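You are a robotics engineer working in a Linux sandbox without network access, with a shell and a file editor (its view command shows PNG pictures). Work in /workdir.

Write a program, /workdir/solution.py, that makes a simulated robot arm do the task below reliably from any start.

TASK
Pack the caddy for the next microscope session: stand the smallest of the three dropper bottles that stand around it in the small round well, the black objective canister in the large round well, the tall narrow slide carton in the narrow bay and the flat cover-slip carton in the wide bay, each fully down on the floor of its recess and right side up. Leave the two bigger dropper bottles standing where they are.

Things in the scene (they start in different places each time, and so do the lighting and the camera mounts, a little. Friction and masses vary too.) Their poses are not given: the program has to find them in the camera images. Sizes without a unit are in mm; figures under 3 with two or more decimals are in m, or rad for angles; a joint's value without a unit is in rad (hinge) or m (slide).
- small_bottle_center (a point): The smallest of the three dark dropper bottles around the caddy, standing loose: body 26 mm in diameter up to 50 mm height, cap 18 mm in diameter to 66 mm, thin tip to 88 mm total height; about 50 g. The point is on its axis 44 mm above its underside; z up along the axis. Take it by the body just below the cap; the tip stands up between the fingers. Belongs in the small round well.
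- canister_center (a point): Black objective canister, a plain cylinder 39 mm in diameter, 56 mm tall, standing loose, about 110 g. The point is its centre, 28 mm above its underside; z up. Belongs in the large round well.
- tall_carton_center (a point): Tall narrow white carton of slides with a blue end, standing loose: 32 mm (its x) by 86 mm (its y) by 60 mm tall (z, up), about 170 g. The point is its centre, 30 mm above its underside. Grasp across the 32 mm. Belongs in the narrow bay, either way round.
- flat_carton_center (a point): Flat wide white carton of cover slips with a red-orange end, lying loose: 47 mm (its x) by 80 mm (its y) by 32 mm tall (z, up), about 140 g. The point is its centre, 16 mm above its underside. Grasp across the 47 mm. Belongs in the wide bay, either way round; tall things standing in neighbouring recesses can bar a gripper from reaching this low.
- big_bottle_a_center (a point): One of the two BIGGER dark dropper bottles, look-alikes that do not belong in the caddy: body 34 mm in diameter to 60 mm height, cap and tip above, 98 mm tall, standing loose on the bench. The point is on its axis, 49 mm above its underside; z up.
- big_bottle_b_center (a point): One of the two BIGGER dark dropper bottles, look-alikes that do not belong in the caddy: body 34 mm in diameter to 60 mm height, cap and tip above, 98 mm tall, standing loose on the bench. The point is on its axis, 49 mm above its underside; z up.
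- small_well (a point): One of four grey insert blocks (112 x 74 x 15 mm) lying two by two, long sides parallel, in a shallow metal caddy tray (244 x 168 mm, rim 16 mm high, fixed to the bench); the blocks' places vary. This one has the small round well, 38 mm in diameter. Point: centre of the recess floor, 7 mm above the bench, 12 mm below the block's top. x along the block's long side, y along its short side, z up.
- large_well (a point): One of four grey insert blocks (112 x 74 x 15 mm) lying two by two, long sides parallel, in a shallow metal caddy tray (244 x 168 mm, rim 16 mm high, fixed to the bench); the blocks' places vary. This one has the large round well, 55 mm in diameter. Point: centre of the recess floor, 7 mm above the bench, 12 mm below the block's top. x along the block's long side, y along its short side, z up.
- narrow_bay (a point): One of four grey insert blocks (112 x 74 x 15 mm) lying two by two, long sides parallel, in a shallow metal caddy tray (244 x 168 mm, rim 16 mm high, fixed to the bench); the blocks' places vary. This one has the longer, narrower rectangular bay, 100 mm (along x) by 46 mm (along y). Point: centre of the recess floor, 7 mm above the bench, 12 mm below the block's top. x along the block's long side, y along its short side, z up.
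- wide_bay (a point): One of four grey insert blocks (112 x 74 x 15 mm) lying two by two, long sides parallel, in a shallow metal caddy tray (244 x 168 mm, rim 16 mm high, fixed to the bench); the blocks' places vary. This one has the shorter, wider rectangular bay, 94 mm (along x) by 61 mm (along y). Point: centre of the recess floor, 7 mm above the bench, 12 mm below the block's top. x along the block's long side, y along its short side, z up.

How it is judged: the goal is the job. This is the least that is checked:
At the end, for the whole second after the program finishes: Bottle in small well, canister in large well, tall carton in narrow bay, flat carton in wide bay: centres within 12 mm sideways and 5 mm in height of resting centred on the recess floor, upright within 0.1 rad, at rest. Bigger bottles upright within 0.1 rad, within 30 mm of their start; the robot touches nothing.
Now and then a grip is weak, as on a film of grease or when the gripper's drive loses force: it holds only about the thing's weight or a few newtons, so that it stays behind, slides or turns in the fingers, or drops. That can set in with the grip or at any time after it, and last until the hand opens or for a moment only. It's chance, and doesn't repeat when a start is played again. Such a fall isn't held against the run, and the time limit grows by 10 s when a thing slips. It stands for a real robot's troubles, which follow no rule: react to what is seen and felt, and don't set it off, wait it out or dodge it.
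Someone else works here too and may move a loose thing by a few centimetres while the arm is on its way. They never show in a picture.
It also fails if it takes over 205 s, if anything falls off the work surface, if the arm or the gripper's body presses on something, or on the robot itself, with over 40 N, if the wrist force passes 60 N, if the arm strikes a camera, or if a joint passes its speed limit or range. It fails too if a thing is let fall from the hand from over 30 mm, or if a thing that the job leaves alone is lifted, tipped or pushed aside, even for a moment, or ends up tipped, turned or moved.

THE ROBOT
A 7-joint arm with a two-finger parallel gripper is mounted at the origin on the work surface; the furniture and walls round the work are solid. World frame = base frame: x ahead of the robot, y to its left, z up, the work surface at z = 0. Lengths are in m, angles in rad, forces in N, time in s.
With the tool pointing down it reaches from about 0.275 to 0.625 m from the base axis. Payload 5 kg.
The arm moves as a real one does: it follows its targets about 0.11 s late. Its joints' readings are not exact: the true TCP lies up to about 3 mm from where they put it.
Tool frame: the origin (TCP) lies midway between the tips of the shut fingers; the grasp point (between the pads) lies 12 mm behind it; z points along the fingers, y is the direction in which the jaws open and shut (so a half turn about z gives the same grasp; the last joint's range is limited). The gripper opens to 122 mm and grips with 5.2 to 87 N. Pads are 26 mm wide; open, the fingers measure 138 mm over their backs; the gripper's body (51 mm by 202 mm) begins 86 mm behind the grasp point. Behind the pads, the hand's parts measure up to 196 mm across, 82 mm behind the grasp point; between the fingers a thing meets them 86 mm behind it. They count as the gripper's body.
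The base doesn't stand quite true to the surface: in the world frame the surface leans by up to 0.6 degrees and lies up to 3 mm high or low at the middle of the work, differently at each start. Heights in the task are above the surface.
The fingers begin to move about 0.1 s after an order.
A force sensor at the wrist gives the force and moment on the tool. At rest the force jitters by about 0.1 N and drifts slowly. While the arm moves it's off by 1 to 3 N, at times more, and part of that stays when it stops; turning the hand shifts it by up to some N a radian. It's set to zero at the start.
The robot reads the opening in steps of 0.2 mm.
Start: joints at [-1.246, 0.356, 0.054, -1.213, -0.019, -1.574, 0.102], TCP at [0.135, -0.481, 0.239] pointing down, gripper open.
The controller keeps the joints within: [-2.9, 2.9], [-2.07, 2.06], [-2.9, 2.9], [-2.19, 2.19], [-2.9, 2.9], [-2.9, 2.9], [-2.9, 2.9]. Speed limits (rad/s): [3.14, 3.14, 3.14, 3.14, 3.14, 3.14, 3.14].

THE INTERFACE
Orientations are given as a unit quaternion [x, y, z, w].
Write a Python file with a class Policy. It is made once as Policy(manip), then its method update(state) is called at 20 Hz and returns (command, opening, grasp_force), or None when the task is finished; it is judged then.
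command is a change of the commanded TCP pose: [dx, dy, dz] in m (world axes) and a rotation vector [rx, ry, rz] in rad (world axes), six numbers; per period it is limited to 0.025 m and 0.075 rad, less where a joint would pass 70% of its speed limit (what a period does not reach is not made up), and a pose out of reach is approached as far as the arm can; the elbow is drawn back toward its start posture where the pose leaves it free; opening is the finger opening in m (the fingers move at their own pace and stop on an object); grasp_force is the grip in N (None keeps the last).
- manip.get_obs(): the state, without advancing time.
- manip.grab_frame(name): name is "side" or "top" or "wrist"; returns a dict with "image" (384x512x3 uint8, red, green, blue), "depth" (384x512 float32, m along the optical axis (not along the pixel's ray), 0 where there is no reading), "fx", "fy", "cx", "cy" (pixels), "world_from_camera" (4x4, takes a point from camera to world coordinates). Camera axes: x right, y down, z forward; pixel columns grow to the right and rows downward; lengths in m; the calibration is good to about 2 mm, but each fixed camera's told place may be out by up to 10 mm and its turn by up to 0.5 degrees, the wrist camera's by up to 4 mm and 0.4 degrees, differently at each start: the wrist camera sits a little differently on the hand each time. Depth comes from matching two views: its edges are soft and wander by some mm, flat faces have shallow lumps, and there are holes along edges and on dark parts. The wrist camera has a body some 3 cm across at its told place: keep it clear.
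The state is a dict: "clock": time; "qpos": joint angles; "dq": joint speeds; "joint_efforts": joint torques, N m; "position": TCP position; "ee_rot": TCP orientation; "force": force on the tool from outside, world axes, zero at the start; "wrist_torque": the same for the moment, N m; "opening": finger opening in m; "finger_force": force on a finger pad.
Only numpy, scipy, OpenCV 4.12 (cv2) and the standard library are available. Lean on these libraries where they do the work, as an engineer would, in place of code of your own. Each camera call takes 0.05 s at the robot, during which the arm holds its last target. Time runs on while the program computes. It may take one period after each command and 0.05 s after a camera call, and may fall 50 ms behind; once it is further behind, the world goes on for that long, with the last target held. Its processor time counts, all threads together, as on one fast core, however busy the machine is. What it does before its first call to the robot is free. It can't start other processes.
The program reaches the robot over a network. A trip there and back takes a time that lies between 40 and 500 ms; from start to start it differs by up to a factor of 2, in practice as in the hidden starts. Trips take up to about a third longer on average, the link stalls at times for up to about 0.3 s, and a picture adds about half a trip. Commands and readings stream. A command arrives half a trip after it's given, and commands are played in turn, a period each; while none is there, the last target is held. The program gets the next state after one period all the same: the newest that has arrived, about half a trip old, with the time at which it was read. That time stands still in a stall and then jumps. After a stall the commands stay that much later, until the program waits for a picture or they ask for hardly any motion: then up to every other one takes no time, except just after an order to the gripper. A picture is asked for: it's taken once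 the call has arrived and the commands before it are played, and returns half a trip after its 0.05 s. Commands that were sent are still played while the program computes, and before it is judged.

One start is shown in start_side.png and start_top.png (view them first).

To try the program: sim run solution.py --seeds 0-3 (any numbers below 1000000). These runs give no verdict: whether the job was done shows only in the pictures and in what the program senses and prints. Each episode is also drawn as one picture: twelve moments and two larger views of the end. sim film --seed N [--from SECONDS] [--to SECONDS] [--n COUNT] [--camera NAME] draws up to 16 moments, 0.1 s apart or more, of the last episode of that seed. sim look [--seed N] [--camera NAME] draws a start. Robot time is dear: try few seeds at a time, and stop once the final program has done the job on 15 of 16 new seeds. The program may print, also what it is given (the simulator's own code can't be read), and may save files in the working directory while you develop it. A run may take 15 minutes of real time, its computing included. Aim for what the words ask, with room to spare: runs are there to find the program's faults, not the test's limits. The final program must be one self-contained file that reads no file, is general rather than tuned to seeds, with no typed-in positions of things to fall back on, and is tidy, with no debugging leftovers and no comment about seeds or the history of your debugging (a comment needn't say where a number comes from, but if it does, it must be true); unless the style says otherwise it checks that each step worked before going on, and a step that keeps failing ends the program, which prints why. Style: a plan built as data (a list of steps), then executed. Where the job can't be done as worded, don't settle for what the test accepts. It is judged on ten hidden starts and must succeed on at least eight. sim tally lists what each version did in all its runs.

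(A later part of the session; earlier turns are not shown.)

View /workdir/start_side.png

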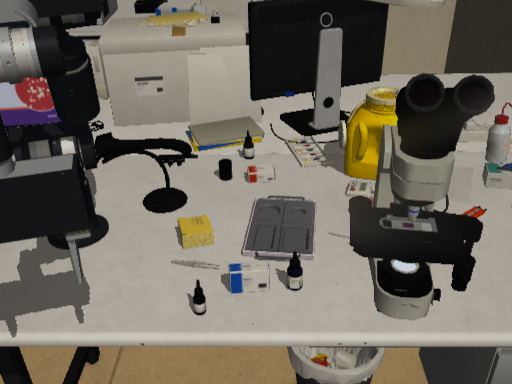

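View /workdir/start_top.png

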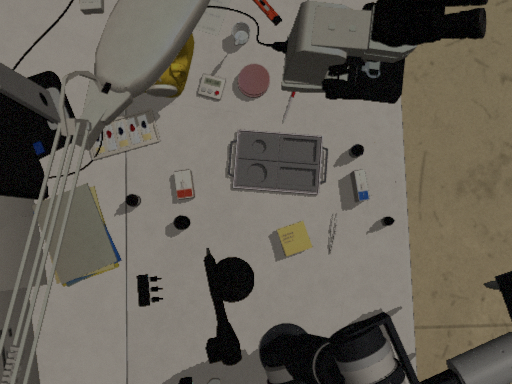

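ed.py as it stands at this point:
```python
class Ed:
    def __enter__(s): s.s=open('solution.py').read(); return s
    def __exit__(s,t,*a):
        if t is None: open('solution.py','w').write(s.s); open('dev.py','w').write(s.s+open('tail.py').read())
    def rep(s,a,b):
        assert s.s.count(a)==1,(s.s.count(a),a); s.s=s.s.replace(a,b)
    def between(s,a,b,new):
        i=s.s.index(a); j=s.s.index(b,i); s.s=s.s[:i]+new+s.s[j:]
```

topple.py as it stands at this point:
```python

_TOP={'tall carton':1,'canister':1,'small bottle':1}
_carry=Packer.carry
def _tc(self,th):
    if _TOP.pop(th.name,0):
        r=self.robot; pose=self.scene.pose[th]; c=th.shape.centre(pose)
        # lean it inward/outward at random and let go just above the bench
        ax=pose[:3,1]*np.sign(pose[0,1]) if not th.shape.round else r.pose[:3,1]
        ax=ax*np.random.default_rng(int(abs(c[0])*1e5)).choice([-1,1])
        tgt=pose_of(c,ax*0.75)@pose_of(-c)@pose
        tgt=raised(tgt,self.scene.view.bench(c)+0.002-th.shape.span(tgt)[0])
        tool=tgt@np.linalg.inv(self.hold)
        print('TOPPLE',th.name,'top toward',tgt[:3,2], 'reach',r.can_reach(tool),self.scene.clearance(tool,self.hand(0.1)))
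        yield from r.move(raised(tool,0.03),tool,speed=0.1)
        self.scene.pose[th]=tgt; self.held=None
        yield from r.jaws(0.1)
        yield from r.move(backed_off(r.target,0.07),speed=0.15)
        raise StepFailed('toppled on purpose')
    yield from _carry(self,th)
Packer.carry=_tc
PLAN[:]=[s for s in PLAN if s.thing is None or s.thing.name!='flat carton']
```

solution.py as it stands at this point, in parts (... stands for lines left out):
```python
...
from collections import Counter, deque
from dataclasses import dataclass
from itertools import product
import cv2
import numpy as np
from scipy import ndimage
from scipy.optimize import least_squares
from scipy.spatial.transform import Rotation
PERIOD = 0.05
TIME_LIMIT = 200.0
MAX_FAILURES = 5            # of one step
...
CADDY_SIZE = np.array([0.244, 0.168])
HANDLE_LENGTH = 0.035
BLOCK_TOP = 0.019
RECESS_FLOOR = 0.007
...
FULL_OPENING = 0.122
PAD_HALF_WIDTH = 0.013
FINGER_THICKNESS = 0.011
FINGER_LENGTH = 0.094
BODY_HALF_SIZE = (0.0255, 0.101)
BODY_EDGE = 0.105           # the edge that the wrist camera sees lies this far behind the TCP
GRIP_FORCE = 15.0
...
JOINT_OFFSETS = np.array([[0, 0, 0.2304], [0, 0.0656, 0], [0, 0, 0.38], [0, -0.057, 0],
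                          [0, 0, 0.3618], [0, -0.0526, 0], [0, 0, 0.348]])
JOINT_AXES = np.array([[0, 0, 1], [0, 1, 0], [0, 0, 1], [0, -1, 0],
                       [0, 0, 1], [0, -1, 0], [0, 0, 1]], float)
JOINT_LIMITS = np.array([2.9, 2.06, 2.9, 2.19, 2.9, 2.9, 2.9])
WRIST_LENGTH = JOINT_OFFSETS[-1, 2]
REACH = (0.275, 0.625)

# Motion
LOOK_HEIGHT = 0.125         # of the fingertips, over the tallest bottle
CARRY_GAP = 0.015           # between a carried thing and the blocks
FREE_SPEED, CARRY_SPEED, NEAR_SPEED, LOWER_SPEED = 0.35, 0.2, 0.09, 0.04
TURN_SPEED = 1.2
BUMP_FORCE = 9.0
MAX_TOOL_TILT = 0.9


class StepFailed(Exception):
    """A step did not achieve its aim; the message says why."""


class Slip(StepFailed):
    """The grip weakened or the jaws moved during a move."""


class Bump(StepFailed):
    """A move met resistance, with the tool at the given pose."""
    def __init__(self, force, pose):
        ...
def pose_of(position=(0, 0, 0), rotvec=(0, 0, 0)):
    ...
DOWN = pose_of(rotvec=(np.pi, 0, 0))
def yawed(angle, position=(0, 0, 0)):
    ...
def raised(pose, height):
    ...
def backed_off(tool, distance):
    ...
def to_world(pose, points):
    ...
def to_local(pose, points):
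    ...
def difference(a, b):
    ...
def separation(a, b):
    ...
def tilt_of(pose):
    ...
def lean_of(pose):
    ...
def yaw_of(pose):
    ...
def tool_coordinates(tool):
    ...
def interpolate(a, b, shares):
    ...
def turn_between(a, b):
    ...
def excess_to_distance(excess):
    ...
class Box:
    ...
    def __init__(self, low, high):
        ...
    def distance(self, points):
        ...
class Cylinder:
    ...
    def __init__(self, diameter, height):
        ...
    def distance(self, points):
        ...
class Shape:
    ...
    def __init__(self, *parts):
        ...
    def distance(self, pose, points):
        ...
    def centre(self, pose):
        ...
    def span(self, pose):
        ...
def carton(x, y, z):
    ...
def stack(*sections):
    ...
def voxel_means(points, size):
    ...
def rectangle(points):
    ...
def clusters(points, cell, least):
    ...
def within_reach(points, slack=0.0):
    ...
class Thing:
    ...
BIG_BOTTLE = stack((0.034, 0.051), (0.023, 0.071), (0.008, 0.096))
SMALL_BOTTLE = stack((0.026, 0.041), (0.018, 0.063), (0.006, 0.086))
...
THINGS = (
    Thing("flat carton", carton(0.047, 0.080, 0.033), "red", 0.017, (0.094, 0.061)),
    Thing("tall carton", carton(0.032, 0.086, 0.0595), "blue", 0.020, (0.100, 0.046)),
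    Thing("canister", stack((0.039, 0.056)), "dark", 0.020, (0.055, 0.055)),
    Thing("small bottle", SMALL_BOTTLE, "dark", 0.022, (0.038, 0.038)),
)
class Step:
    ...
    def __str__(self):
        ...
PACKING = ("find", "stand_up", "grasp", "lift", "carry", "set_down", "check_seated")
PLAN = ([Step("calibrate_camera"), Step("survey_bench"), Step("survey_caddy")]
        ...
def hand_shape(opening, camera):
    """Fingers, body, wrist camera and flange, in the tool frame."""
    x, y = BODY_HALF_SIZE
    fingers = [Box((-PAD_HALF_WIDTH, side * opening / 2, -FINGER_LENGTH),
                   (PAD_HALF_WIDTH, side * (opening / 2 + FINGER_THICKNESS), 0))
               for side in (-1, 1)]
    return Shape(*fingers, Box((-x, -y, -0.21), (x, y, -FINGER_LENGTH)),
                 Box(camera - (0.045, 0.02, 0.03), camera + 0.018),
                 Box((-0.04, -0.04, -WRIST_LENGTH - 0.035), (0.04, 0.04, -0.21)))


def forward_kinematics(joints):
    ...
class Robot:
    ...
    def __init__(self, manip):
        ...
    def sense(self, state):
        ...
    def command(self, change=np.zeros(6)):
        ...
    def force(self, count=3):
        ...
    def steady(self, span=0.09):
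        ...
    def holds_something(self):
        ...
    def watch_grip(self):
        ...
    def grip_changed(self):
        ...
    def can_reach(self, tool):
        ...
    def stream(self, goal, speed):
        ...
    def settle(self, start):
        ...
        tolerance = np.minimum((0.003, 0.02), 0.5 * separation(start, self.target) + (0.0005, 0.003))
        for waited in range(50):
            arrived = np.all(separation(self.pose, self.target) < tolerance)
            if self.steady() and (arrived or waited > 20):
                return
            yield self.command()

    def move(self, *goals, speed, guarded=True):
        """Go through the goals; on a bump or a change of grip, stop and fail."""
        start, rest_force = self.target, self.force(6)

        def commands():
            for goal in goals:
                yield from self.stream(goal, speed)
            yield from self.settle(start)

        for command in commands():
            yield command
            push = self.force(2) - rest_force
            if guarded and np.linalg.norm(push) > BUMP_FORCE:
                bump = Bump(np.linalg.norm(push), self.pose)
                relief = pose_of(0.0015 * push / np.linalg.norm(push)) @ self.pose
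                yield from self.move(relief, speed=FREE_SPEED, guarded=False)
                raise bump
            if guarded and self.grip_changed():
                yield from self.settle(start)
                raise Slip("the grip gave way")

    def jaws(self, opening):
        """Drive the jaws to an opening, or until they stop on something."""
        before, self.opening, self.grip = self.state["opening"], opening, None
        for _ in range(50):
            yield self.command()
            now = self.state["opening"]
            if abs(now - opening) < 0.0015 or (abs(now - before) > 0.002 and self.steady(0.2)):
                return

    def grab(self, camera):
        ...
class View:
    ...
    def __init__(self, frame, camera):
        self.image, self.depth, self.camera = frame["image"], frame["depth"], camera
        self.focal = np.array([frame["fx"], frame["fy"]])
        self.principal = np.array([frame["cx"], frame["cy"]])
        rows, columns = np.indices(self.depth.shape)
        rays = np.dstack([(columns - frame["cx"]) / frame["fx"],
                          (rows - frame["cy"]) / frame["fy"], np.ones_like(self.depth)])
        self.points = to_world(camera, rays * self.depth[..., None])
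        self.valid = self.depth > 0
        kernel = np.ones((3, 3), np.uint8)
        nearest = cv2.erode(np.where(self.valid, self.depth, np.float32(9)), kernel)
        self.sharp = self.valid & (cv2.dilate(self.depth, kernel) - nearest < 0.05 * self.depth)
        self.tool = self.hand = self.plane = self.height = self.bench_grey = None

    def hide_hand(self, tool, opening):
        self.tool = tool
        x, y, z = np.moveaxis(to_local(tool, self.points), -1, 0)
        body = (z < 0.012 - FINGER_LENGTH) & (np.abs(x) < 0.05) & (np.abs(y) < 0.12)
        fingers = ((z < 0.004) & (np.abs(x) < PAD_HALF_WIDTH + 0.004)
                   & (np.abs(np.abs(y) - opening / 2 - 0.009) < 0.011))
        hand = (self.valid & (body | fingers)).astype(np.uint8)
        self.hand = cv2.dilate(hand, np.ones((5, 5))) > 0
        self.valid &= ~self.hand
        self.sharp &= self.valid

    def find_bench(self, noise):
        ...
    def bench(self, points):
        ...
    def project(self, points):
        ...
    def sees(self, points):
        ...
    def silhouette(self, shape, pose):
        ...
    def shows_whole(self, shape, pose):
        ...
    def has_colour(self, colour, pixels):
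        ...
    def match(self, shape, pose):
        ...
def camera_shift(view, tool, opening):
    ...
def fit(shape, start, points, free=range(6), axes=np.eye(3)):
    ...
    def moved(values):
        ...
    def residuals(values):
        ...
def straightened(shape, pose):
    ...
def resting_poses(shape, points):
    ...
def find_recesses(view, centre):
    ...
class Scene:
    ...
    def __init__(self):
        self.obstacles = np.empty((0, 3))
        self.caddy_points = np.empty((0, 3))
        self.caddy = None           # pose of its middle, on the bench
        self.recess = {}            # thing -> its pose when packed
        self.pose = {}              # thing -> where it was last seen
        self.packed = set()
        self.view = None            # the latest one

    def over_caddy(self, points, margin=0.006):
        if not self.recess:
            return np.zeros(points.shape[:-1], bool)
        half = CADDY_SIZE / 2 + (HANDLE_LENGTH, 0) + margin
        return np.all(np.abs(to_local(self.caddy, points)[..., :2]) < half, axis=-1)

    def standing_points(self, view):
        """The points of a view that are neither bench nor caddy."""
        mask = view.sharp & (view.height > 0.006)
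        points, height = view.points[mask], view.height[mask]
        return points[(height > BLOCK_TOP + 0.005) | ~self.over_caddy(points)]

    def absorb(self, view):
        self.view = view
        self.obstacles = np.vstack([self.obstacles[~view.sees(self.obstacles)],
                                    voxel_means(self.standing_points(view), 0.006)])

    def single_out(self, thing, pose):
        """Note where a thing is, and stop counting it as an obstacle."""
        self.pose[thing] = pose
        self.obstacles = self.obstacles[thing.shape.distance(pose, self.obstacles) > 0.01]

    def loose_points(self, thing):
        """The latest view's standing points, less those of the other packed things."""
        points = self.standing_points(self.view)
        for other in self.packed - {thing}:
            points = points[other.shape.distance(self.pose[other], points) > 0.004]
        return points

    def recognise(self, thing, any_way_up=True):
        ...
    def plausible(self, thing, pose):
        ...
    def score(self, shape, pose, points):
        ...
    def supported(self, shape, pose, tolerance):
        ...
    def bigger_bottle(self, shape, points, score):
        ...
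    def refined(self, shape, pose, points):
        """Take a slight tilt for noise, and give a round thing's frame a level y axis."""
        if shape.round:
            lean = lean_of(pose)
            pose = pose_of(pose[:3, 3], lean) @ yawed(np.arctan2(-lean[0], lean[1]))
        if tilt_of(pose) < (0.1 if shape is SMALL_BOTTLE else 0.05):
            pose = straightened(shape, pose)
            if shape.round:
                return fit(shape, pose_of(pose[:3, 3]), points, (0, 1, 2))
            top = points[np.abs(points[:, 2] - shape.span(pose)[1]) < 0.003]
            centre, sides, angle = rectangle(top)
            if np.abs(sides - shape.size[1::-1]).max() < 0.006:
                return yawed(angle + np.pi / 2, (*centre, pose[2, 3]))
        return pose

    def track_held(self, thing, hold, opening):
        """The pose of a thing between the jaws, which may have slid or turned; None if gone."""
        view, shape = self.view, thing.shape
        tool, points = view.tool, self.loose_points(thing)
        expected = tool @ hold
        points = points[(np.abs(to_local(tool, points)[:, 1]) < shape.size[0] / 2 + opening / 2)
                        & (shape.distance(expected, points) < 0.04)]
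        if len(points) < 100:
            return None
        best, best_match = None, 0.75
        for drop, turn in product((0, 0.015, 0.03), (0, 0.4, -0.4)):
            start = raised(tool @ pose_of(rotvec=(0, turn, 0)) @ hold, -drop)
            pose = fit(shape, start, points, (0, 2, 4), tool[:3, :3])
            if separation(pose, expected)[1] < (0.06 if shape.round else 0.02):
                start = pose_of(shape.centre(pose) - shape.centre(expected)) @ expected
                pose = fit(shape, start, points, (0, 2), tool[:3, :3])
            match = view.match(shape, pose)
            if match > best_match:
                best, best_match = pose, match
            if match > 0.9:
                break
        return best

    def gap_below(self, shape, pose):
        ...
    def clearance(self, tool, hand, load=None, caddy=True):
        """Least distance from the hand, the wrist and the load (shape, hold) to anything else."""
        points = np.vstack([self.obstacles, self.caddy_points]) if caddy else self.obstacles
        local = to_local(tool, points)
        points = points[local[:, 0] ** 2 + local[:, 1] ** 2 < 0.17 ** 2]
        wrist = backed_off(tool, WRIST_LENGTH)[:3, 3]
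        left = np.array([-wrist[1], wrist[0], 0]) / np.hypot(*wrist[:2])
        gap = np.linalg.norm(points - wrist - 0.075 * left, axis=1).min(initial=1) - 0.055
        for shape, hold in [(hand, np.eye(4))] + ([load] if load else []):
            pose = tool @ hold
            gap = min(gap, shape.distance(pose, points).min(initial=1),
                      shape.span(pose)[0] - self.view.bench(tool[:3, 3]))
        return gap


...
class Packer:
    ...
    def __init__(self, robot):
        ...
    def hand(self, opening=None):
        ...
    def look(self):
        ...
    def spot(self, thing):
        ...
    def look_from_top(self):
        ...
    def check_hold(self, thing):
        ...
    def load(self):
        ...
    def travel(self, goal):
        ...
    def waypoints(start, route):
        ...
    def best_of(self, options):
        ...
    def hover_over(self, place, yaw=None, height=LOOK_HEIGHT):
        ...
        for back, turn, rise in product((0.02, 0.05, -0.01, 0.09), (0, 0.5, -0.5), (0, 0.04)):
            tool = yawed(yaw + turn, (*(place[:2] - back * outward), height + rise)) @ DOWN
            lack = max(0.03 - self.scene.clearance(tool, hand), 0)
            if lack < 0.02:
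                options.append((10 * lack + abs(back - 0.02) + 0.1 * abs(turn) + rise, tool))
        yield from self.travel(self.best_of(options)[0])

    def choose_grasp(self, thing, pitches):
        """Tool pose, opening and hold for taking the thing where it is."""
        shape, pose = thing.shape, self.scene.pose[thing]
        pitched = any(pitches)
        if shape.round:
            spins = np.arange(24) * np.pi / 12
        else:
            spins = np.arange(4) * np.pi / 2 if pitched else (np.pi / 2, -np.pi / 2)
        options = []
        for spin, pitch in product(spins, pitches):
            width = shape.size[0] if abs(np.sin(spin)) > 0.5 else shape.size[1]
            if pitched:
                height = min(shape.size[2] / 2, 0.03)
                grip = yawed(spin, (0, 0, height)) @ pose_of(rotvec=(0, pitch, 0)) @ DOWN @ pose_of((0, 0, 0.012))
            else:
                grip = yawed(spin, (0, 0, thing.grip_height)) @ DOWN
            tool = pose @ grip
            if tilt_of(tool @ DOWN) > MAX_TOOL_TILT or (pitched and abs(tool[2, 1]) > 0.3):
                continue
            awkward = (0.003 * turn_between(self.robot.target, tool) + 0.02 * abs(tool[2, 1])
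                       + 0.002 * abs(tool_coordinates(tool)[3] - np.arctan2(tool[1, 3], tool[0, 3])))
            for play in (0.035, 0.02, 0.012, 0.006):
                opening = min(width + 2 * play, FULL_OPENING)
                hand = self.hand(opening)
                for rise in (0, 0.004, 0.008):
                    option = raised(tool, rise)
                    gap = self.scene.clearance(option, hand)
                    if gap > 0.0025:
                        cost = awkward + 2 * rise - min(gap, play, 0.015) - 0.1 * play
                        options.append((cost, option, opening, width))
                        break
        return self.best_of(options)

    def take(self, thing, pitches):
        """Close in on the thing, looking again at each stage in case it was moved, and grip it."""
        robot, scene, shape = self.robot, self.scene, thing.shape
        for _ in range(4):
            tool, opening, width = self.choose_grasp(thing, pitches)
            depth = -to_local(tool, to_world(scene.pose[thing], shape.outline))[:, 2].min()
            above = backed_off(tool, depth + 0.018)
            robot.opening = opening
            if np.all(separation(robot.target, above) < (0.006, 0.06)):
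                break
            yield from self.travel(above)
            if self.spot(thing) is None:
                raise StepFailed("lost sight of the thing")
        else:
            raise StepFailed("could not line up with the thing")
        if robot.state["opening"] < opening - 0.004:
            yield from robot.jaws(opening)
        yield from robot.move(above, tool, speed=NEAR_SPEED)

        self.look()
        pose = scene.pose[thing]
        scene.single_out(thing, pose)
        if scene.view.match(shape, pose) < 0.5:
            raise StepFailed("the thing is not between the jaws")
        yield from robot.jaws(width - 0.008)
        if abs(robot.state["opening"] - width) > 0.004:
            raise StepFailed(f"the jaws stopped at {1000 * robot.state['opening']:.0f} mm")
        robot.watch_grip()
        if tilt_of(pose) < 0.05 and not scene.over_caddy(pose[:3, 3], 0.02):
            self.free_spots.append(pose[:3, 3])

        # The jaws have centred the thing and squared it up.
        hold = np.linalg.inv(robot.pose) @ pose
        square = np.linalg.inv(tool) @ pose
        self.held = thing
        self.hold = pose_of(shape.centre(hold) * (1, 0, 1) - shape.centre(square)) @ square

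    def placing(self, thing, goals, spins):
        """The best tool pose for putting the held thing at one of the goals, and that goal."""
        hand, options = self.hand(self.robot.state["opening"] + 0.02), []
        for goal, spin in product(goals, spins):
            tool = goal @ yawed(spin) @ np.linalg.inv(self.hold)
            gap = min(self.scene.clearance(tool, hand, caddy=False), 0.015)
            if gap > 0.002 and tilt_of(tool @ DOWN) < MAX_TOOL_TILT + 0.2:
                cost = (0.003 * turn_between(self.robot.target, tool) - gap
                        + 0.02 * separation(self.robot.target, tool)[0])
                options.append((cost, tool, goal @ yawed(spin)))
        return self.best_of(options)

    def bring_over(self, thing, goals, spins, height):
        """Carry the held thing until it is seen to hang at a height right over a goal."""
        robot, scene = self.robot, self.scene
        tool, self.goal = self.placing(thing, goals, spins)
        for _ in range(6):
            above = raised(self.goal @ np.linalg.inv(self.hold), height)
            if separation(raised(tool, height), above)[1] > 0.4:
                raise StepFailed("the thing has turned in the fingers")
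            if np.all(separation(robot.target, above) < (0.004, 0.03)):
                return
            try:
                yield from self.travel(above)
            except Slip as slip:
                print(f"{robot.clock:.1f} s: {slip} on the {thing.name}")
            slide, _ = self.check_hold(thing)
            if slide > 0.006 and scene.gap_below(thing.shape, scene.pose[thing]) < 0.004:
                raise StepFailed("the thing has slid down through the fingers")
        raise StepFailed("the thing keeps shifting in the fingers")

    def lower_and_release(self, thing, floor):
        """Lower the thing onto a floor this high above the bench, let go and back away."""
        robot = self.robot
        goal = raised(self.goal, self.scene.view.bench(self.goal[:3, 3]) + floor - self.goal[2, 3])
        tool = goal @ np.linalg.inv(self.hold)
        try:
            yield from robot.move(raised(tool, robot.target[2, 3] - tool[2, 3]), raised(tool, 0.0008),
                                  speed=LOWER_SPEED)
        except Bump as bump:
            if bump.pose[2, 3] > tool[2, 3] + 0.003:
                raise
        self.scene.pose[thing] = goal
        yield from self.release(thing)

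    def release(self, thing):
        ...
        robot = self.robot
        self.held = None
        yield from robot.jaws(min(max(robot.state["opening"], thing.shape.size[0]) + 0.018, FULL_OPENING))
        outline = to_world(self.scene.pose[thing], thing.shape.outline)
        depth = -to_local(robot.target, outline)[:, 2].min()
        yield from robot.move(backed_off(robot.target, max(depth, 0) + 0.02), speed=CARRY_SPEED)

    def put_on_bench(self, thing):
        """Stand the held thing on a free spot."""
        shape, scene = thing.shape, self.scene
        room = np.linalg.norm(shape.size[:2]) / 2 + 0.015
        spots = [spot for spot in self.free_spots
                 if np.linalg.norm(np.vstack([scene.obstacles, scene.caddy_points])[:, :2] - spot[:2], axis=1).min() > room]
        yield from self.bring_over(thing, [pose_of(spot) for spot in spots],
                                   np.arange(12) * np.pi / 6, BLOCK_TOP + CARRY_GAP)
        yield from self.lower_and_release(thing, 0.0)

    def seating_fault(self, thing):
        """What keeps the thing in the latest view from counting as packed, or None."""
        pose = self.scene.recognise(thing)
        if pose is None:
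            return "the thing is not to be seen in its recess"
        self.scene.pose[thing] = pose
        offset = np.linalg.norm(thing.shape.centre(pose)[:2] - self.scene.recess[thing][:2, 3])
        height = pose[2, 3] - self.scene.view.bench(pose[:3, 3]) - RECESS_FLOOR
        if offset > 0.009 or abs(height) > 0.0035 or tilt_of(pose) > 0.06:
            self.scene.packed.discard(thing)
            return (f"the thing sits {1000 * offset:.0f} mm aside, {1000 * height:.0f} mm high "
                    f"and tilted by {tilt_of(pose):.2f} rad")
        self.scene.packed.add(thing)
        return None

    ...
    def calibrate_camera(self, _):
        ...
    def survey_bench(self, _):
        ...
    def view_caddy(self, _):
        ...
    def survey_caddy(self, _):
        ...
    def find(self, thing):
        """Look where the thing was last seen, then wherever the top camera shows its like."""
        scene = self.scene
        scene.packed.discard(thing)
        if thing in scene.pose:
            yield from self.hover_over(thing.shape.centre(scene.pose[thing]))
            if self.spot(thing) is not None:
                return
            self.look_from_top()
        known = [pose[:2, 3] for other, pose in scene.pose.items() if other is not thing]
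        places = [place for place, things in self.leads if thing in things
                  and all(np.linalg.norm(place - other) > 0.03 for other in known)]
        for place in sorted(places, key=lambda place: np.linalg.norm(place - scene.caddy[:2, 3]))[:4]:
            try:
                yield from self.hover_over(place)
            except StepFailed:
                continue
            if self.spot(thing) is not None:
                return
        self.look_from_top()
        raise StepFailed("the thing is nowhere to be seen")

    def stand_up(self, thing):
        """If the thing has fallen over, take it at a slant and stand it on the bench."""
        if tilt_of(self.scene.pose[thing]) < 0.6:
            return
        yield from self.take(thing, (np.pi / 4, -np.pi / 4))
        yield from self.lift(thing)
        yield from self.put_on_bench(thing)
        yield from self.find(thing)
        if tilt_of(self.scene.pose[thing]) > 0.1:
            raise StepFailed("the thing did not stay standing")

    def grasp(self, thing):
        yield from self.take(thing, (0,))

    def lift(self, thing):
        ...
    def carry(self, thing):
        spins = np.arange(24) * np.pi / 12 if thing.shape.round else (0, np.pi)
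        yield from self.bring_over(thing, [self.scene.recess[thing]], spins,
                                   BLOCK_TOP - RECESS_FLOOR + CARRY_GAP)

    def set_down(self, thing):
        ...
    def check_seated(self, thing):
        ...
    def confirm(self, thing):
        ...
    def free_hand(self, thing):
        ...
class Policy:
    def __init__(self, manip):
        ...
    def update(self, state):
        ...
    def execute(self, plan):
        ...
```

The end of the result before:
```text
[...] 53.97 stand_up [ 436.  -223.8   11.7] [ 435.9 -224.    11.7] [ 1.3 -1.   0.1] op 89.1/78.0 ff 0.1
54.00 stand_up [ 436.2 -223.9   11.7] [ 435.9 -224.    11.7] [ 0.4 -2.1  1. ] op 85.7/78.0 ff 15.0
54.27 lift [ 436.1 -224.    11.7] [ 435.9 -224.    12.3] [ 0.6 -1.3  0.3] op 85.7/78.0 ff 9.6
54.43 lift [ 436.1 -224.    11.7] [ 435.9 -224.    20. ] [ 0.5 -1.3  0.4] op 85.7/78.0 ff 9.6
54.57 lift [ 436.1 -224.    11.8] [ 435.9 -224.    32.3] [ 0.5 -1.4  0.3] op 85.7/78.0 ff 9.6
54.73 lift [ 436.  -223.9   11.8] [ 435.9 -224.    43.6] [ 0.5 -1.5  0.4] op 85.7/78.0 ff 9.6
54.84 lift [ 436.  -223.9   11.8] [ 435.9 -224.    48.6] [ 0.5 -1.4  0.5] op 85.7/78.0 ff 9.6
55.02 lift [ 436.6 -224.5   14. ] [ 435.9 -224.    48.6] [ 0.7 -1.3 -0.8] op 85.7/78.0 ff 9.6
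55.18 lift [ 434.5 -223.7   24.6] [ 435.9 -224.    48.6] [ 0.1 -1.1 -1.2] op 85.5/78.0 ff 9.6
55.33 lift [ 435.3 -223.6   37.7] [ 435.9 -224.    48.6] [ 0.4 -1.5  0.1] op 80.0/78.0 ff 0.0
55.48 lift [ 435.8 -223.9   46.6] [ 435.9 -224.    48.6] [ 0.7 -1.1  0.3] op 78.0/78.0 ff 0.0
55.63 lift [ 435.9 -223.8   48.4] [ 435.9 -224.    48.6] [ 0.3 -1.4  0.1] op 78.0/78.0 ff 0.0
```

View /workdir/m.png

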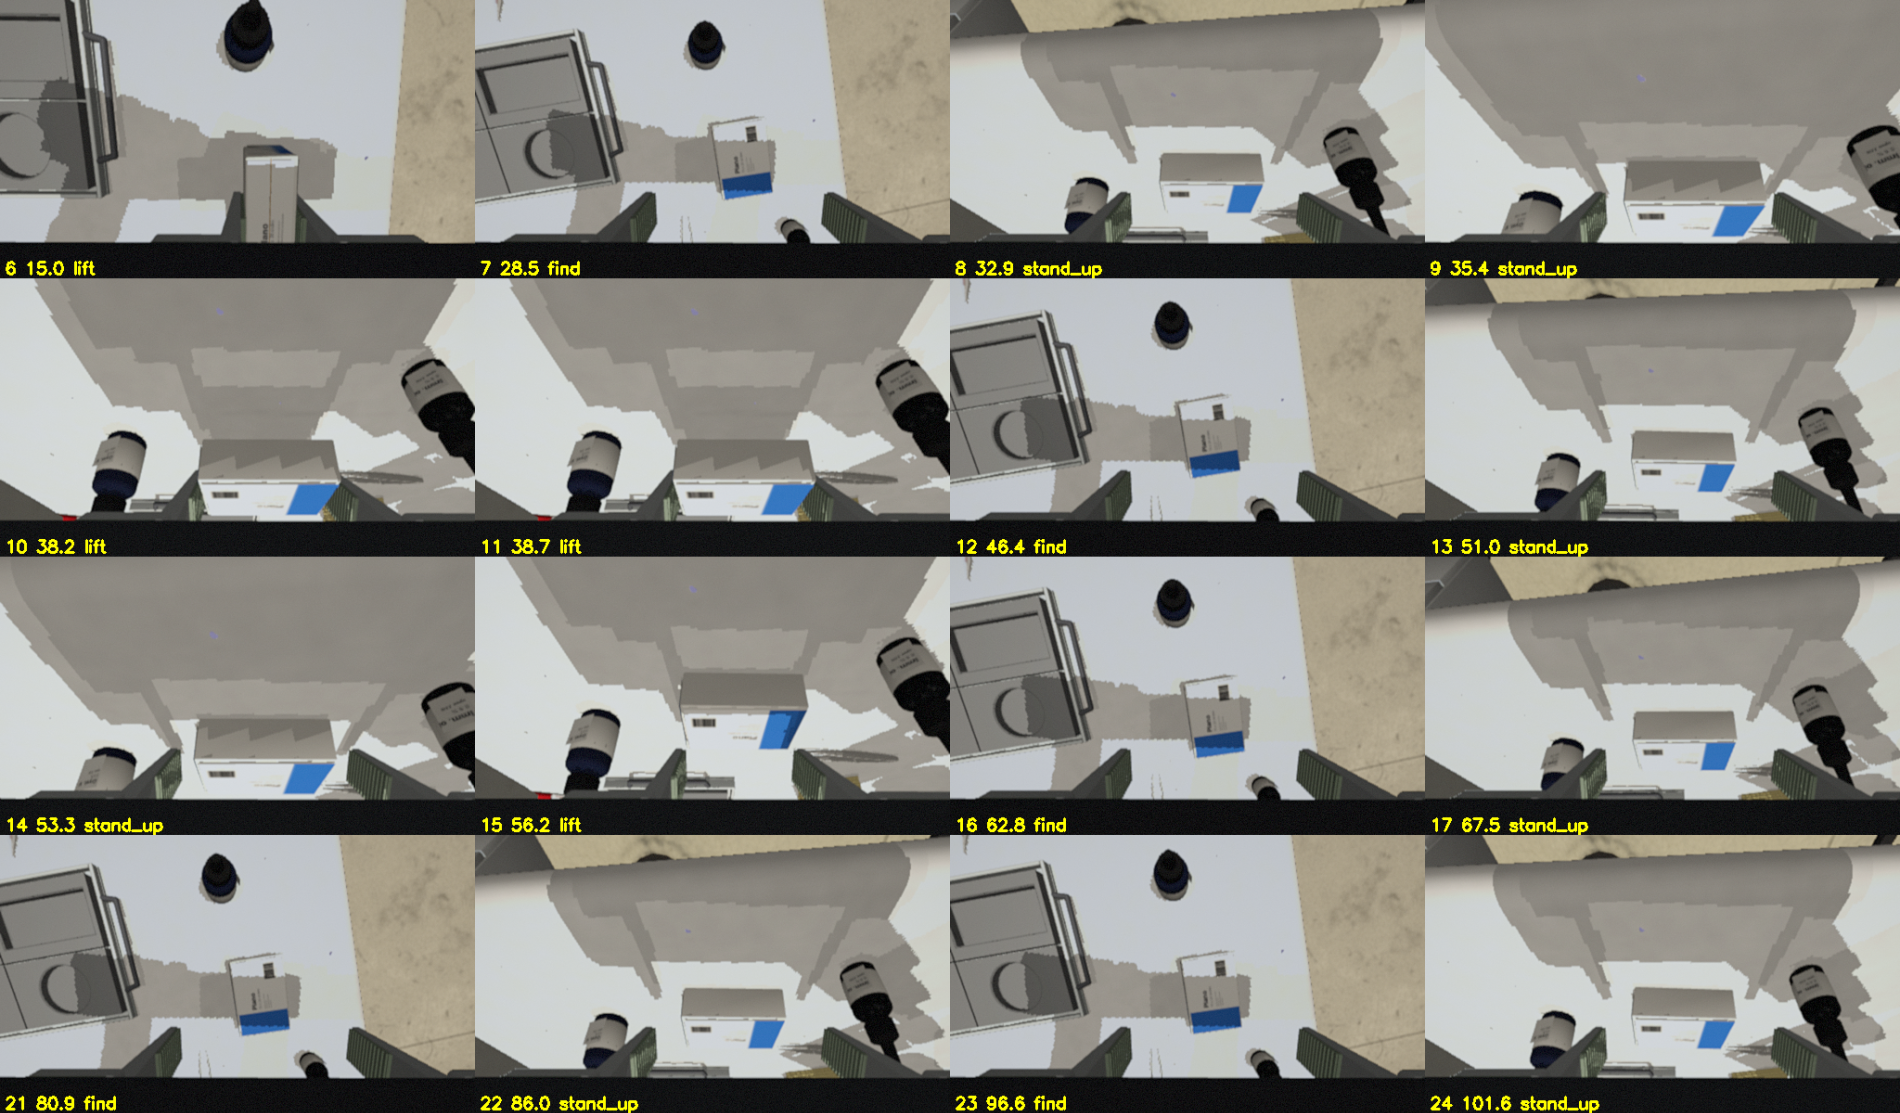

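```bash
cd /workdir; cat > replay.py <<'E'
import pickle,sys,numpy as np
def replay(src,path,hook=None,until=1e9):
    fr,log,ex=pickle.load(open(path,'rb'))
    ns={'__name__':'sol'}; 
    import types; mod=types.ModuleType('sol'); sys.modules['sol']=mod; ns=mod.__dict__
    exec(compile(src,'src','exec'),ns)
    class M:
        i=0; st=log[0][0]
        def get_obs(s): return s.st
        def grab_frame(s,n):
            f=fr[s.i]; s.i+=1; s.st=f['st']; assert f['name']==n; return f
    m=M(); p=ns['Policy'](m)
    if hook: hook(ns,p)
    for l in log:
        m.st=l[0]
        if l[0]['clock']>until or p.update(l[0]) is None: break
    return ns,p,fr
E
cat > t.py <<'E'
from replay import *
def hook(ns,p):
    P=ns['Packer']; f=P.placing
    def g(self,th,goals,spins):
        print('placing',self.free_spots,len(goals))
        o=np.vstack([self.scene.obstacles,self.scene.caddy_points]); d=np.linalg.norm(o[:,:2]-self.free_spots[0][:2],axis=1); print(o[d<0.065])
        for goal in goals:
          for sp in spins:
            tool=goal@ns['yawed'](sp)@np.linalg.inv(self.hold)
            print(round(sp,2),tool[:3,2],self.scene.clearance(tool,self.hand(0.106),caddy=False),self.robot.can_reach(tool))
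        return f(self,th,goals,spins)
    P.placing=g
ns,p,fr=replay(open('dev2.py').read(),'data/r2202042.pkl',hook,38.5)
o=p.packer.scene.obstacles
for c in ((0.33,-0.28),(0.55,-0.2)):
    k=np.linalg.norm(o[:,:2]-c,axis=1)<0.04; print(c,o[k][np.argsort(-o[k,2])[:4]])
E
python3 t.py
```

```text
0.9 > survey_caddy 
5.2 > find tall carton
8.1 > grasp tall carton
   hold[6] d [ 0.  -0.   0.3] turn 0.000 c [ 0.6 -0.  -9.8] match 0.99 op 29.9 ff 14.9
TOPPLE tall carton top toward [0.0501 0.6796 0.7318] reach True -0.013966959906803269
20.6 s: carry (tall carton) failed: bumped into something with 15 N
21.6 s: freeing the hand failed: bumped into something with 18 N
24.2 s: freeing the hand failed: bumped into something with 11 N
25.9 > find tall carton
   hold[10] d [0.  0.  0.1] turn 0.000 c [ 5.8  0.  -6. ] match 0.98 op 85.7 ff 15.0
placing [array([ 0.4348, -0.2255, -0.0036])] 0
[[ 0.3826 -0.2184  0.0045]
 [ 0.416  -0.2221  0.0048]
 [ 0.4383 -0.2236  0.0052]
 [ 0.4483 -0.2237  0.0037]
 [ 0.4548 -0.2233  0.0038]
 [ 0.4773 -0.2258  0.0031]]
38.2 s: stand_up (tall carton) failed: the hand has no room or reach there
   hold[11] d [ 0. -0.  0.] turn 0.000 c [ 5.8 -0.  -6. ] match 0.98 op 85.7 ff 15.0
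(0.33, -0.28) [[ 0.3293 -0.2782  0.0752]
 [ 0.3325 -0.2799  0.0742]
 [ 0.3345 -0.2779  0.072 ]
 [ 0.3333 -0.2758  0.0704]]
(0.55, -0.2) [[ 0.5528 -0.2231  0.0925]
 [ 0.5511 -0.2234  0.0915]
 [ 0.5512 -0.2214  0.0912]
 [ 0.5527 -0.2215  0.0911]]
```

```bash
cd /workdir; python3 - <<'E'
from ed import Ed
with Ed() as e:
    e.rep('''        self.tool = self.hand = self.plane''','''        self.foremost = self.valid & (self.depth - nearest < 0.01 * self.depth)     # tops and tips
        self.tool = self.hand = self.plane''')
    e.rep('''        self.sharp &= self.valid
''','''        self.sharp &= self.valid
        self.foremost &= self.valid
''')
    e.between('    def standing_points','    def single_out','''    def standing_points(self, view, mask):
        """Those of the masked points of a view that are neither bench nor caddy."""
        mask = mask & (view.height > 0.007)
        points, height = view.points[mask], view.height[mask]
        return points[(height > BLOCK_TOP + 0.005) | ~self.over_caddy(points)]

    def absorb(self, view):
        self.view = view
        self.obstacles = np.vstack([self.obstacles[~view.sees(self.obstacles)],
                                    voxel_means(self.standing_points(view, view.foremost), 0.005)])

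''')
    e.rep('points = self.standing_points(self.view)','points = self.standing_points(self.view, self.view.sharp)')
    e.rep('''    """Fingers, body, wrist camera and flange, in the tool frame."""
    x, y = BODY_HALF_SIZE
''','''    """Fingers, body, wrist camera and flange in the tool frame; all but the fingers padded."""
    pad = 0.006
    x, y = np.add(BODY_HALF_SIZE, pad)
''')
    e.rep('(x, y, -FINGER_LENGTH)),','(x, y, pad - FINGER_LENGTH)),')
    e.rep('camera + 0.018)','camera + 0.015 + pad)')
    e.between('            push = self.force(2) - rest_force','            if guarded and self.grip_changed','''            push = np.linalg.norm(self.force(2) - rest_force)
            if push > BUMP_FORCE and np.linalg.norm(self.force(2)) > np.linalg.norm(rest_force):
                yield from self.yield_to_bump(push, rest_force)
''')
    e.rep('if guarded and self.grip_changed():','if self.grip_changed():')
    e.rep('def move(self, *goals, speed, guarded=True):','def move(self, *goals, speed):')
    e.rep('''    def jaws(self, opening):''','''    def yield_to_bump(self, push, rest_force):
        """Return to where the contact began, and fail."""
        onset = next((pose for _, pose, _, force in reversed(self.readings)
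                      if np.linalg.norm(force - rest_force) < BUMP_FORCE / 3), self.readings[0][1])
        yield from self.stream(onset, FREE_SPEED)
        for _ in range(20):
            yield self.command()
        raise Bump(push, onset)

    def jaws(self, opening):''')
    # which way up
    e.rep('''        """Take a slight tilt for noise, and give a round thing's frame a level y axis."""
''','''        """Settle which way up it is, take a slight tilt for noise, and level a round thing's y axis."""
        if shape is not SMALL_BOTTLE and self.wrong_way_up(shape, pose):
            pose = pose @ pose_of((0, 0, shape.size[2]), (0, np.pi, 0))
''')
    e.rep('''    def track_held(''','''    def wrong_way_up(self, shape, pose):
        """For a shape that fits either way up: whether the pose has its top at the bottom."""
        if tilt_of(pose) < 1.0 or tilt_of(pose) > np.pi - 1.0 or shape.round:
            return pose[2, 2] < 0
        # A carton on its side shows a bar code, its darkest print, near its underside.
        view = self.view
        grey = view.image.max(2).astype(np.float32)
        contrast = cv2.blur(grey, (7, 7)) / (cv2.morphologyEx(grey, cv2.MORPH_CLOSE, np.ones((17, 17))) + 1)
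        face = view.silhouette(shape, pose) & (view.points[..., 2] > shape.centre(pose)[2])
        face &= cv2.erode(view.silhouette(shape, pose).astype(np.uint8), np.ones((3, 3))) > 0
        darkest = view.points[face][np.argsort(contrast[face])[:20]]
        return np.median(to_local(pose, darkest)[:, 2]) > shape.size[2] / 2

    def track_held(''')
    e.rep('yield from self.take(thing, (np.pi / 4, -np.pi / 4))','yield from self.take(thing, (0.8, -0.8, 1.0, -1.0))')
    e.rep('awkward = (0.003 * turn_between(self.robot.target, tool) + 0.02 * abs(tool[2, 1])','awkward = (0.003 * turn_between(self.robot.target, tool) + 0.02 * (abs(tool[2, 1]) + abs(pitch))')
    e.rep('''        spots = [spot for spot in self.free_spots
                 if np.linalg.norm(np.vstack([scene.obstacles, scene.caddy_points])[:, :2] - spot[:2], axis=1).min() > room]
''','''        taken = scene.obstacles[scene.obstacles[:, 2] > scene.view.bench(scene.obstacles) + 0.012, :2]
        spots = [spot for spot in self.free_spots if np.linalg.norm(taken - spot[:2], axis=1).min() > room]
''')
E
cat > t.py <<'E'
from solution import *
import pickle
np.set_printoptions(precision=4,suppress=True,linewidth=200)
class M:
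    def get_obs(s): return s.f['st']
    def grab_frame(s,n): return s.f
fr,log,ex=pickle.load(open('data/r2202042.pkl','rb'))
m=M(); m.f=fr[0]; r=Robot(m); p=Packer(r); list(p.calibrate_camera(None)); m.f=fr[1]; list(p.survey_bench(None))
m.f=fr[2]; p.view_caddy=lambda _:iter(()); p.look(); list(p.survey_caddy(None))
for i in (3,7,8,9,12,13,14,16,17,21,22,23):
    m.f=fr[i]; q=p.spot(THINGS[1]); o=p.scene.obstacles
    print(i,None if q is None else (q[:3,3],q[:3,2]),[round(o[np.linalg.norm(o[:,:2]-c,axis=1)<0.04,2].max(),3) for c in ((0.33,-0.28),(0.55,-0.2))],(np.linalg.norm(o[:,:2]-(0.435,-0.225),axis=1)<0.065).sum())
# feasibility of righting
import time
rng=np.random.default_rng(0); m.f=fr[23]; p.spot(THINGS[1])
for th in THINGS[1:]:
  res=[]
  for k in range(30):
    while 1:
        c=np.array([rng.uniform(.36,.57),rng.uniform(-.25,.27),0]); 
        z=(0.019 if p.scene.over_caddy(c,0.02) else 0)+p.scene.view.bench(c)+th.shape.size[0]/2
        q=yawed(rng.uniform(0,6.28),c+(0,0,z))@pose_of(rotvec=(0,np.pi/2,0))@pose_of(-th.shape.middle)
        if th.shape.distance(q,p.scene.obstacles).min()>0.005: break
    p.scene.pose[th]=q; t=time.time()
    try: p.choose_grasp(th,(0.8,-0.8,1.0,-1.0)); res.append(1)
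    except StepFailed: res.append(0); print('   no',c,q[:3,2])
  print(th.name,np.mean(res),time.time()-t)
E
python3 t.py
```

```text
3 (array([ 0.4363, -0.2235, -0.0035]), array([0., 0., 1.])) [np.float64(0.071), np.float64(0.092)] 0
7 (array([ 0.4295, -0.2654,  0.0121]), array([ 0.0868,  0.9962, -0.0119])) [np.float64(0.072), np.float64(0.092)] 0
8 (array([ 0.4352, -0.2628,  0.0123]), array([ 0.0773,  0.997 , -0.0042])) [np.float64(0.077), np.float64(0.092)] 0
9 (array([ 0.4329, -0.2626,  0.0119]), array([ 0.0815,  0.9967, -0.0019])) [np.float64(0.077), np.float64(0.092)] 0
12 (array([ 0.4322, -0.2651,  0.0119]), array([ 0.0659,  0.9978, -0.0085])) [np.float64(0.077), np.float64(0.092)] 0
13 (array([ 0.4329, -0.2614,  0.0124]), array([ 0.0801,  0.9968, -0.0049])) [np.float64(0.077), np.float64(0.092)] 0
14 (array([ 0.4337, -0.2616,  0.0121]), array([ 0.0843,  0.9964, -0.0079])) [np.float64(0.077), np.float64(0.092)] 0
16 (array([ 0.4258, -0.2674,  0.012 ]), array([ 0.1433,  0.9896, -0.0136])) [np.float64(0.077), np.float64(0.092)] 0
17 (array([ 0.4307, -0.2647,  0.0125]), array([ 0.0886,  0.996 , -0.01  ])) [np.float64(0.077), np.float64(0.092)] 0
21 (array([ 0.4244, -0.2663,  0.012 ]), array([ 0.1108,  0.9937, -0.0137])) [np.float64(0.082), np.float64(0.092)] 0
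22 (array([ 0.4271, -0.2626,  0.0123]), array([ 0.0965,  0.9953, -0.0038])) [np.float64(0.082), np.float64(0.092)] 0
23 (array([ 0.425, -0.262,  0.012]), array([ 0.1113,  0.9937, -0.0138])) [np.float64(0.078), np.float64(0.092)] 0
   no [0.4874 0.1293 0.    ] [-0.9631 -0.269   0.    ]
   no [0.5564 0.1742 0.    ] [0.9999 0.0172 0.    ]
   no [ 0.4848 -0.0743  0.    ] [-0.7762  0.6305  0.    ]
   no [ 0.547  -0.1319  0.    ] [-0.7165 -0.6976  0.    ]
   no [ 0.5272 -0.1301  0.    ] [0.9471 0.3209 0.    ]
   no [0.5548 0.2533 0.    ] [0.9957 0.0922 0.    ]
   no [ 0.5465 -0.1325  0.    ] [0.7094 0.7048 0.    ]
   no [0.5613 0.2314 0.    ] [-0.0134 -0.9999  0.    ]
   no [ 0.4815 -0.1491  0.    ] [-0.9869 -0.1611  0.    ]
tall carton 0.7 0.040071725845336914
   no [ 0.4699 -0.2038  0.    ] [ 0.9932 -0.1163  0.    ]
   no [0.5687 0.1562 0.    ] [-0.9957  0.0923  0.    ]
   no [ 0.4361 -0.0329  0.    ] [-0.9668 -0.2556  0.    ]
   no [ 0.4798 -0.2012  0.    ] [-0.7752  0.6317  0.    ]
   no [ 0.4336 -0.1611  0.    ] [-0.7764  0.6302  0.    ]
canister 0.8333333333333334 0.1631762981414795
   no [0.5326 0.0542 0.    ] [-0.989   0.1481  0.    ]
   no [ 0.3799 -0.2475  0.    ] [-0.4414  0.8973  0.    ]
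   no [ 0.5681 -0.1124  0.    ] [ 0.4833 -0.8755  0.    ]
   no [0.4716 0.1874 0.    ] [-0.9963  0.0861  0.    ]
   no [0.4375 0.0494 0.    ] [-0.9224 -0.3863  0.    ]
   no [0.5442 0.2153 0.    ] [0.9544 0.2985 0.    ]
small bottle 0.8 0.15962433815002441
```

```bash
cd /workdir; python3 - <<'E'
from ed import Ed
with Ed() as e:
    e.rep('''        self.packed = set()
''','''        self.packed = set()
        self.subject = None         # the thing being handled, which is no obstacle
''')
    e.rep('''        self.pose[thing] = pose
        self.obstacles = self.obstacles[thing''','''        self.subject, self.pose[thing] = thing, pose
        self.obstacles = self.obstacles[thing''')
    e.rep('''        points = np.vstack([self.obstacles, self.caddy_points]) if caddy else self.obstacles
''','''        # The known things' outlines supply thin tips that the depth camera blurs away.
        points = np.vstack([self.obstacles, self.caddy_points if caddy else np.empty((0, 3))]
                           + [to_world(pose, thing.shape.outline) for thing, pose in self.pose.items()
                              if thing is not self.subject])
''')
    e.rep('''    def choose_grasp(self, thing, pitches):
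        """Tool pose, opening and hold for taking the thing where it is."""
        shape, pose = thing.shape, self.scene.pose[thing]
        pitched = any(pitches)
''','''    def choose_grasp(self, shape, pose, pitches):
        """Tool pose, opening and gripped width, with the fingers at one of the pitches to the axis."""
        pitched = any(pitches)
''')
    e.rep('self.choose_grasp(thing, pitches)','self.choose_grasp(shape, scene.pose[thing], pitches)')
    e.rep('''    def take(self, thing, pitches):''','''    def can_grasp(self, shape, pose, pitches):
        try:
            self.choose_grasp(shape, pose, pitches)
        except StepFailed:
            return False
        return True

    def take(self, thing, pitches):''')
    e.rep('''MAX_TOOL_TILT = 0.9
''','''MAX_TOOL_TILT = 0.9

# Pitches of the fingers to a thing's axis, for taking it
ALONG = (0,)
SLANTED = (0.8, -0.8, 1.0, -1.0)
ACROSS = (np.pi / 2, -np.pi / 2)
''')
    e.rep('self.take(thing, (0,))','self.take(thing, ALONG)')
    e.rep('''        goal = raised(self.goal, self.scene.view.bench(self.goal[:3, 3]) + floor - self.goal[2, 3])
''','''        bench = self.scene.view.bench(self.goal[:3, 3])
        goal = raised(self.goal, bench + floor - thing.shape.span(self.goal)[0])
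''')
    e.between('    def put_on_bench','    def seating_fault','''    def vacant_spots(self, shape):
        """Spots where things stood before and that are free now, nearest first."""
        scene = self.scene
        room = np.linalg.norm(shape.size) / 2 + 0.005
        taken = scene.obstacles[scene.obstacles[:, 2] > scene.view.bench(scene.obstacles) + 0.012, :2]
        spots = [spot for spot in self.free_spots if np.linalg.norm(taken - spot[:2], axis=1).min() > room]
        return sorted(spots, key=lambda spot: np.linalg.norm(spot - self.robot.pose[:3, 3]))

    def put_on_bench(self, thing, goals):
        """Put the held thing down in one of the goal poses, and find it there."""
        yield from self.bring_over(thing, goals, BLOCK_TOP + CARRY_GAP)
        yield from self.lower_and_release(thing, 0.0)
        yield from self.find(thing)

    def lay_within_reach(self, thing):
        """Move a lying thing to where the hand has room to take it at a slant."""
        shape = thing.shape
        yield from self.take(thing, ACROSS)
        yield from self.lift(thing)
        lying = self.scene.pose[thing]
        if shape.round:
            lying = yawed(yaw_of(lying)) @ pose_of(rotvec=(0, np.pi / 2, 0))
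        goals = []
        for spot in self.vacant_spots(shape):
            for turn in np.arange(8) * np.pi / 4:
                goal = yawed(turn) @ lying
                shift = np.r_[spot[:2] - shape.centre(goal)[:2], spot[2] - shape.span(goal)[0]]
                goals.append(pose_of(shift) @ goal)
            # Only headings with feasible neighbours, so that a little error does not matter.
            feasible = np.array([self.can_grasp(shape, goal, SLANTED[:2]) for goal in goals])
            goals = [goal for goal, fine in zip(goals, feasible & np.roll(feasible, 1) & np.roll(feasible, -1)) if fine]
            if goals:
                break
        yield from self.put_on_bench(thing, goals)

''')
    e.between('        if tilt_of(self.scene.pose[thing]) < 0.6:','        if tilt_of(self.scene.pose[thing]) > 0.1:','''        if tilt_of(self.scene.pose[thing]) < 0.7:
            return
        if not self.can_grasp(thing.shape, self.scene.pose[thing], SLANTED):
            yield from self.lay_within_reach(thing)
        yield from self.take(thing, SLANTED)
        yield from self.lift(thing)
        yield from self.put_on_bench(thing, [yawed(turn, spot) for spot in self.vacant_spots(thing.shape)
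                                             for turn in np.arange(12) * np.pi / 6])
''')
    e.between('    def placing(','    def bring_over','''    def placing(self, goals):
        """The best tool pose for putting the held thing at one of the goals, and that goal."""
        hand, options = self.hand(self.robot.state["opening"] + 0.02), []
        for goal in goals:
            tool = goal @ np.linalg.inv(self.hold)
            on_bench = not self.scene.over_caddy(goal[:3, 3])
            gap = min(self.scene.clearance(tool, hand, caddy=on_bench), 0.015)
            if gap > 0.002 and tilt_of(tool @ DOWN) < MAX_TOOL_TILT + 0.2:
                cost = (0.003 * turn_between(self.robot.target, tool) - gap
                        + 0.02 * separation(self.robot.target, tool)[0])
                options.append((cost, tool, goal))
        return self.best_of(options)

''')
    e.rep('def bring_over(self, thing, goals, spins, height):','def bring_over(self, thing, goals, height):')
    e.rep('self.placing(thing, goals, spins)','self.placing(goals)')
    e.rep('''[self.scene.recess[thing]], spins,
''','''[self.scene.recess[thing] @ yawed(spin) for spin in spins],
''')
    e.rep('''        scene.packed.discard(thing)
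        if thing in scene.pose:''','''        scene.packed.discard(thing)
        scene.subject = None
        if thing in scene.pose:''')
    e.rep('''        self.scene.packed.add(thing)
''','''        self.scene.packed.add(thing)
''')
E
cat > topple.py <<'E'

import os as _o
_TOP={'tall carton':1,'canister':1,'small bottle':1}
_carry=Packer.carry
def _tc(self,th):
    if _TOP.pop(th.name,0):
        r=self.robot; pose=self.scene.pose[th]; c=th.shape.centre(pose)
        ax=pose[:3,1] if not th.shape.round else r.pose[:3,1]
        ax=ax*np.sign(np.cross(ax,(0,0,1))@(np.array([0.42,0.0,c[2]])-c))
        tgt=pose_of(c,ax*0.7)@pose_of(-c)@pose
        tgt=raised(tgt,self.scene.view.bench(c)+(0.004 if th.shape.round else 0.012)-th.shape.span(tgt)[0])
        tool=tgt@np.linalg.inv(self.hold)
        print('TOPPLE',th.name,'top toward',tgt[:3,2], 'reach',r.can_reach(tool),self.scene.clearance(tool,self.hand(0.045)))
        yield from r.move(raised(tool,0.03),tool,speed=0.1)
        self.scene.pose[th]=tgt; self.held=None
        yield from r.jaws(th.shape.size[0]+0.01)
        yield from r.move(backed_off(r.target,0.07),speed=0.15)
        raise StepFailed('toppled on purpose')
    yield from _carry(self,th)
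Packer.carry=_tc
PLAN[:]=[s for s in PLAN if s.thing is None or s.thing.name!='flat carton']
E
cat dev.py topple.py > dev2.py; sim run dev2.py --seeds 5
```

```text
seed 5: ran (9.68 s, 0.31 s of it while the program computed)
  peaks (forces smoothed over 0.04 s; joint_speed as a share of its limit): {'wrist_N': 2.02, 'joint_speed': 0.21}
  printed:
    0.9 > survey_caddy 
    5.2 > find tall carton
    8.1 > grasp tall carton
    Traceback (most recent call last):
      File "/workdir/dev2.py", line 1306, in _u
        try: c=_up(self,st)
               ~~~^^^^^^^^^
      File "/workdir/dev2.py", line 1249, in update
        return next(self.commands, None)
      File "/workdir/dev2.py", line 1256, in execute
        yield from getattr(self.packer, step.action)(step.thing)
      File "/workdir/dev2.py", line 1284, in g
        yield from f(self,th)
      File "/workdir/dev2.py", line 1196, in grasp
        yield from self.take(thing, ALONG)
      File "/workdir/dev2.py", line 964, in take
        tool, opening, width = self.choose_grasp(shape, scene.pose[thing], pitches)
                               ~~~~~~~~~~~~~~~~~^^^^^^^^^^^^^^^^^^^^^^^^^^^^^^^^^^^
      File "/workdir/dev2.py", line 935, in choose_grasp
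        grip = yawed(spin, (0, 0, thing.grip_height)) @ DOWN
                                  ^^^^^
    NameError: name 'thing' is not defined. Did you mean: 'Thing'?
    
    saved data/r2204140.pkl
seed 5 drawn, picture: /workdir/pics/film_13_5.png
1 run
```

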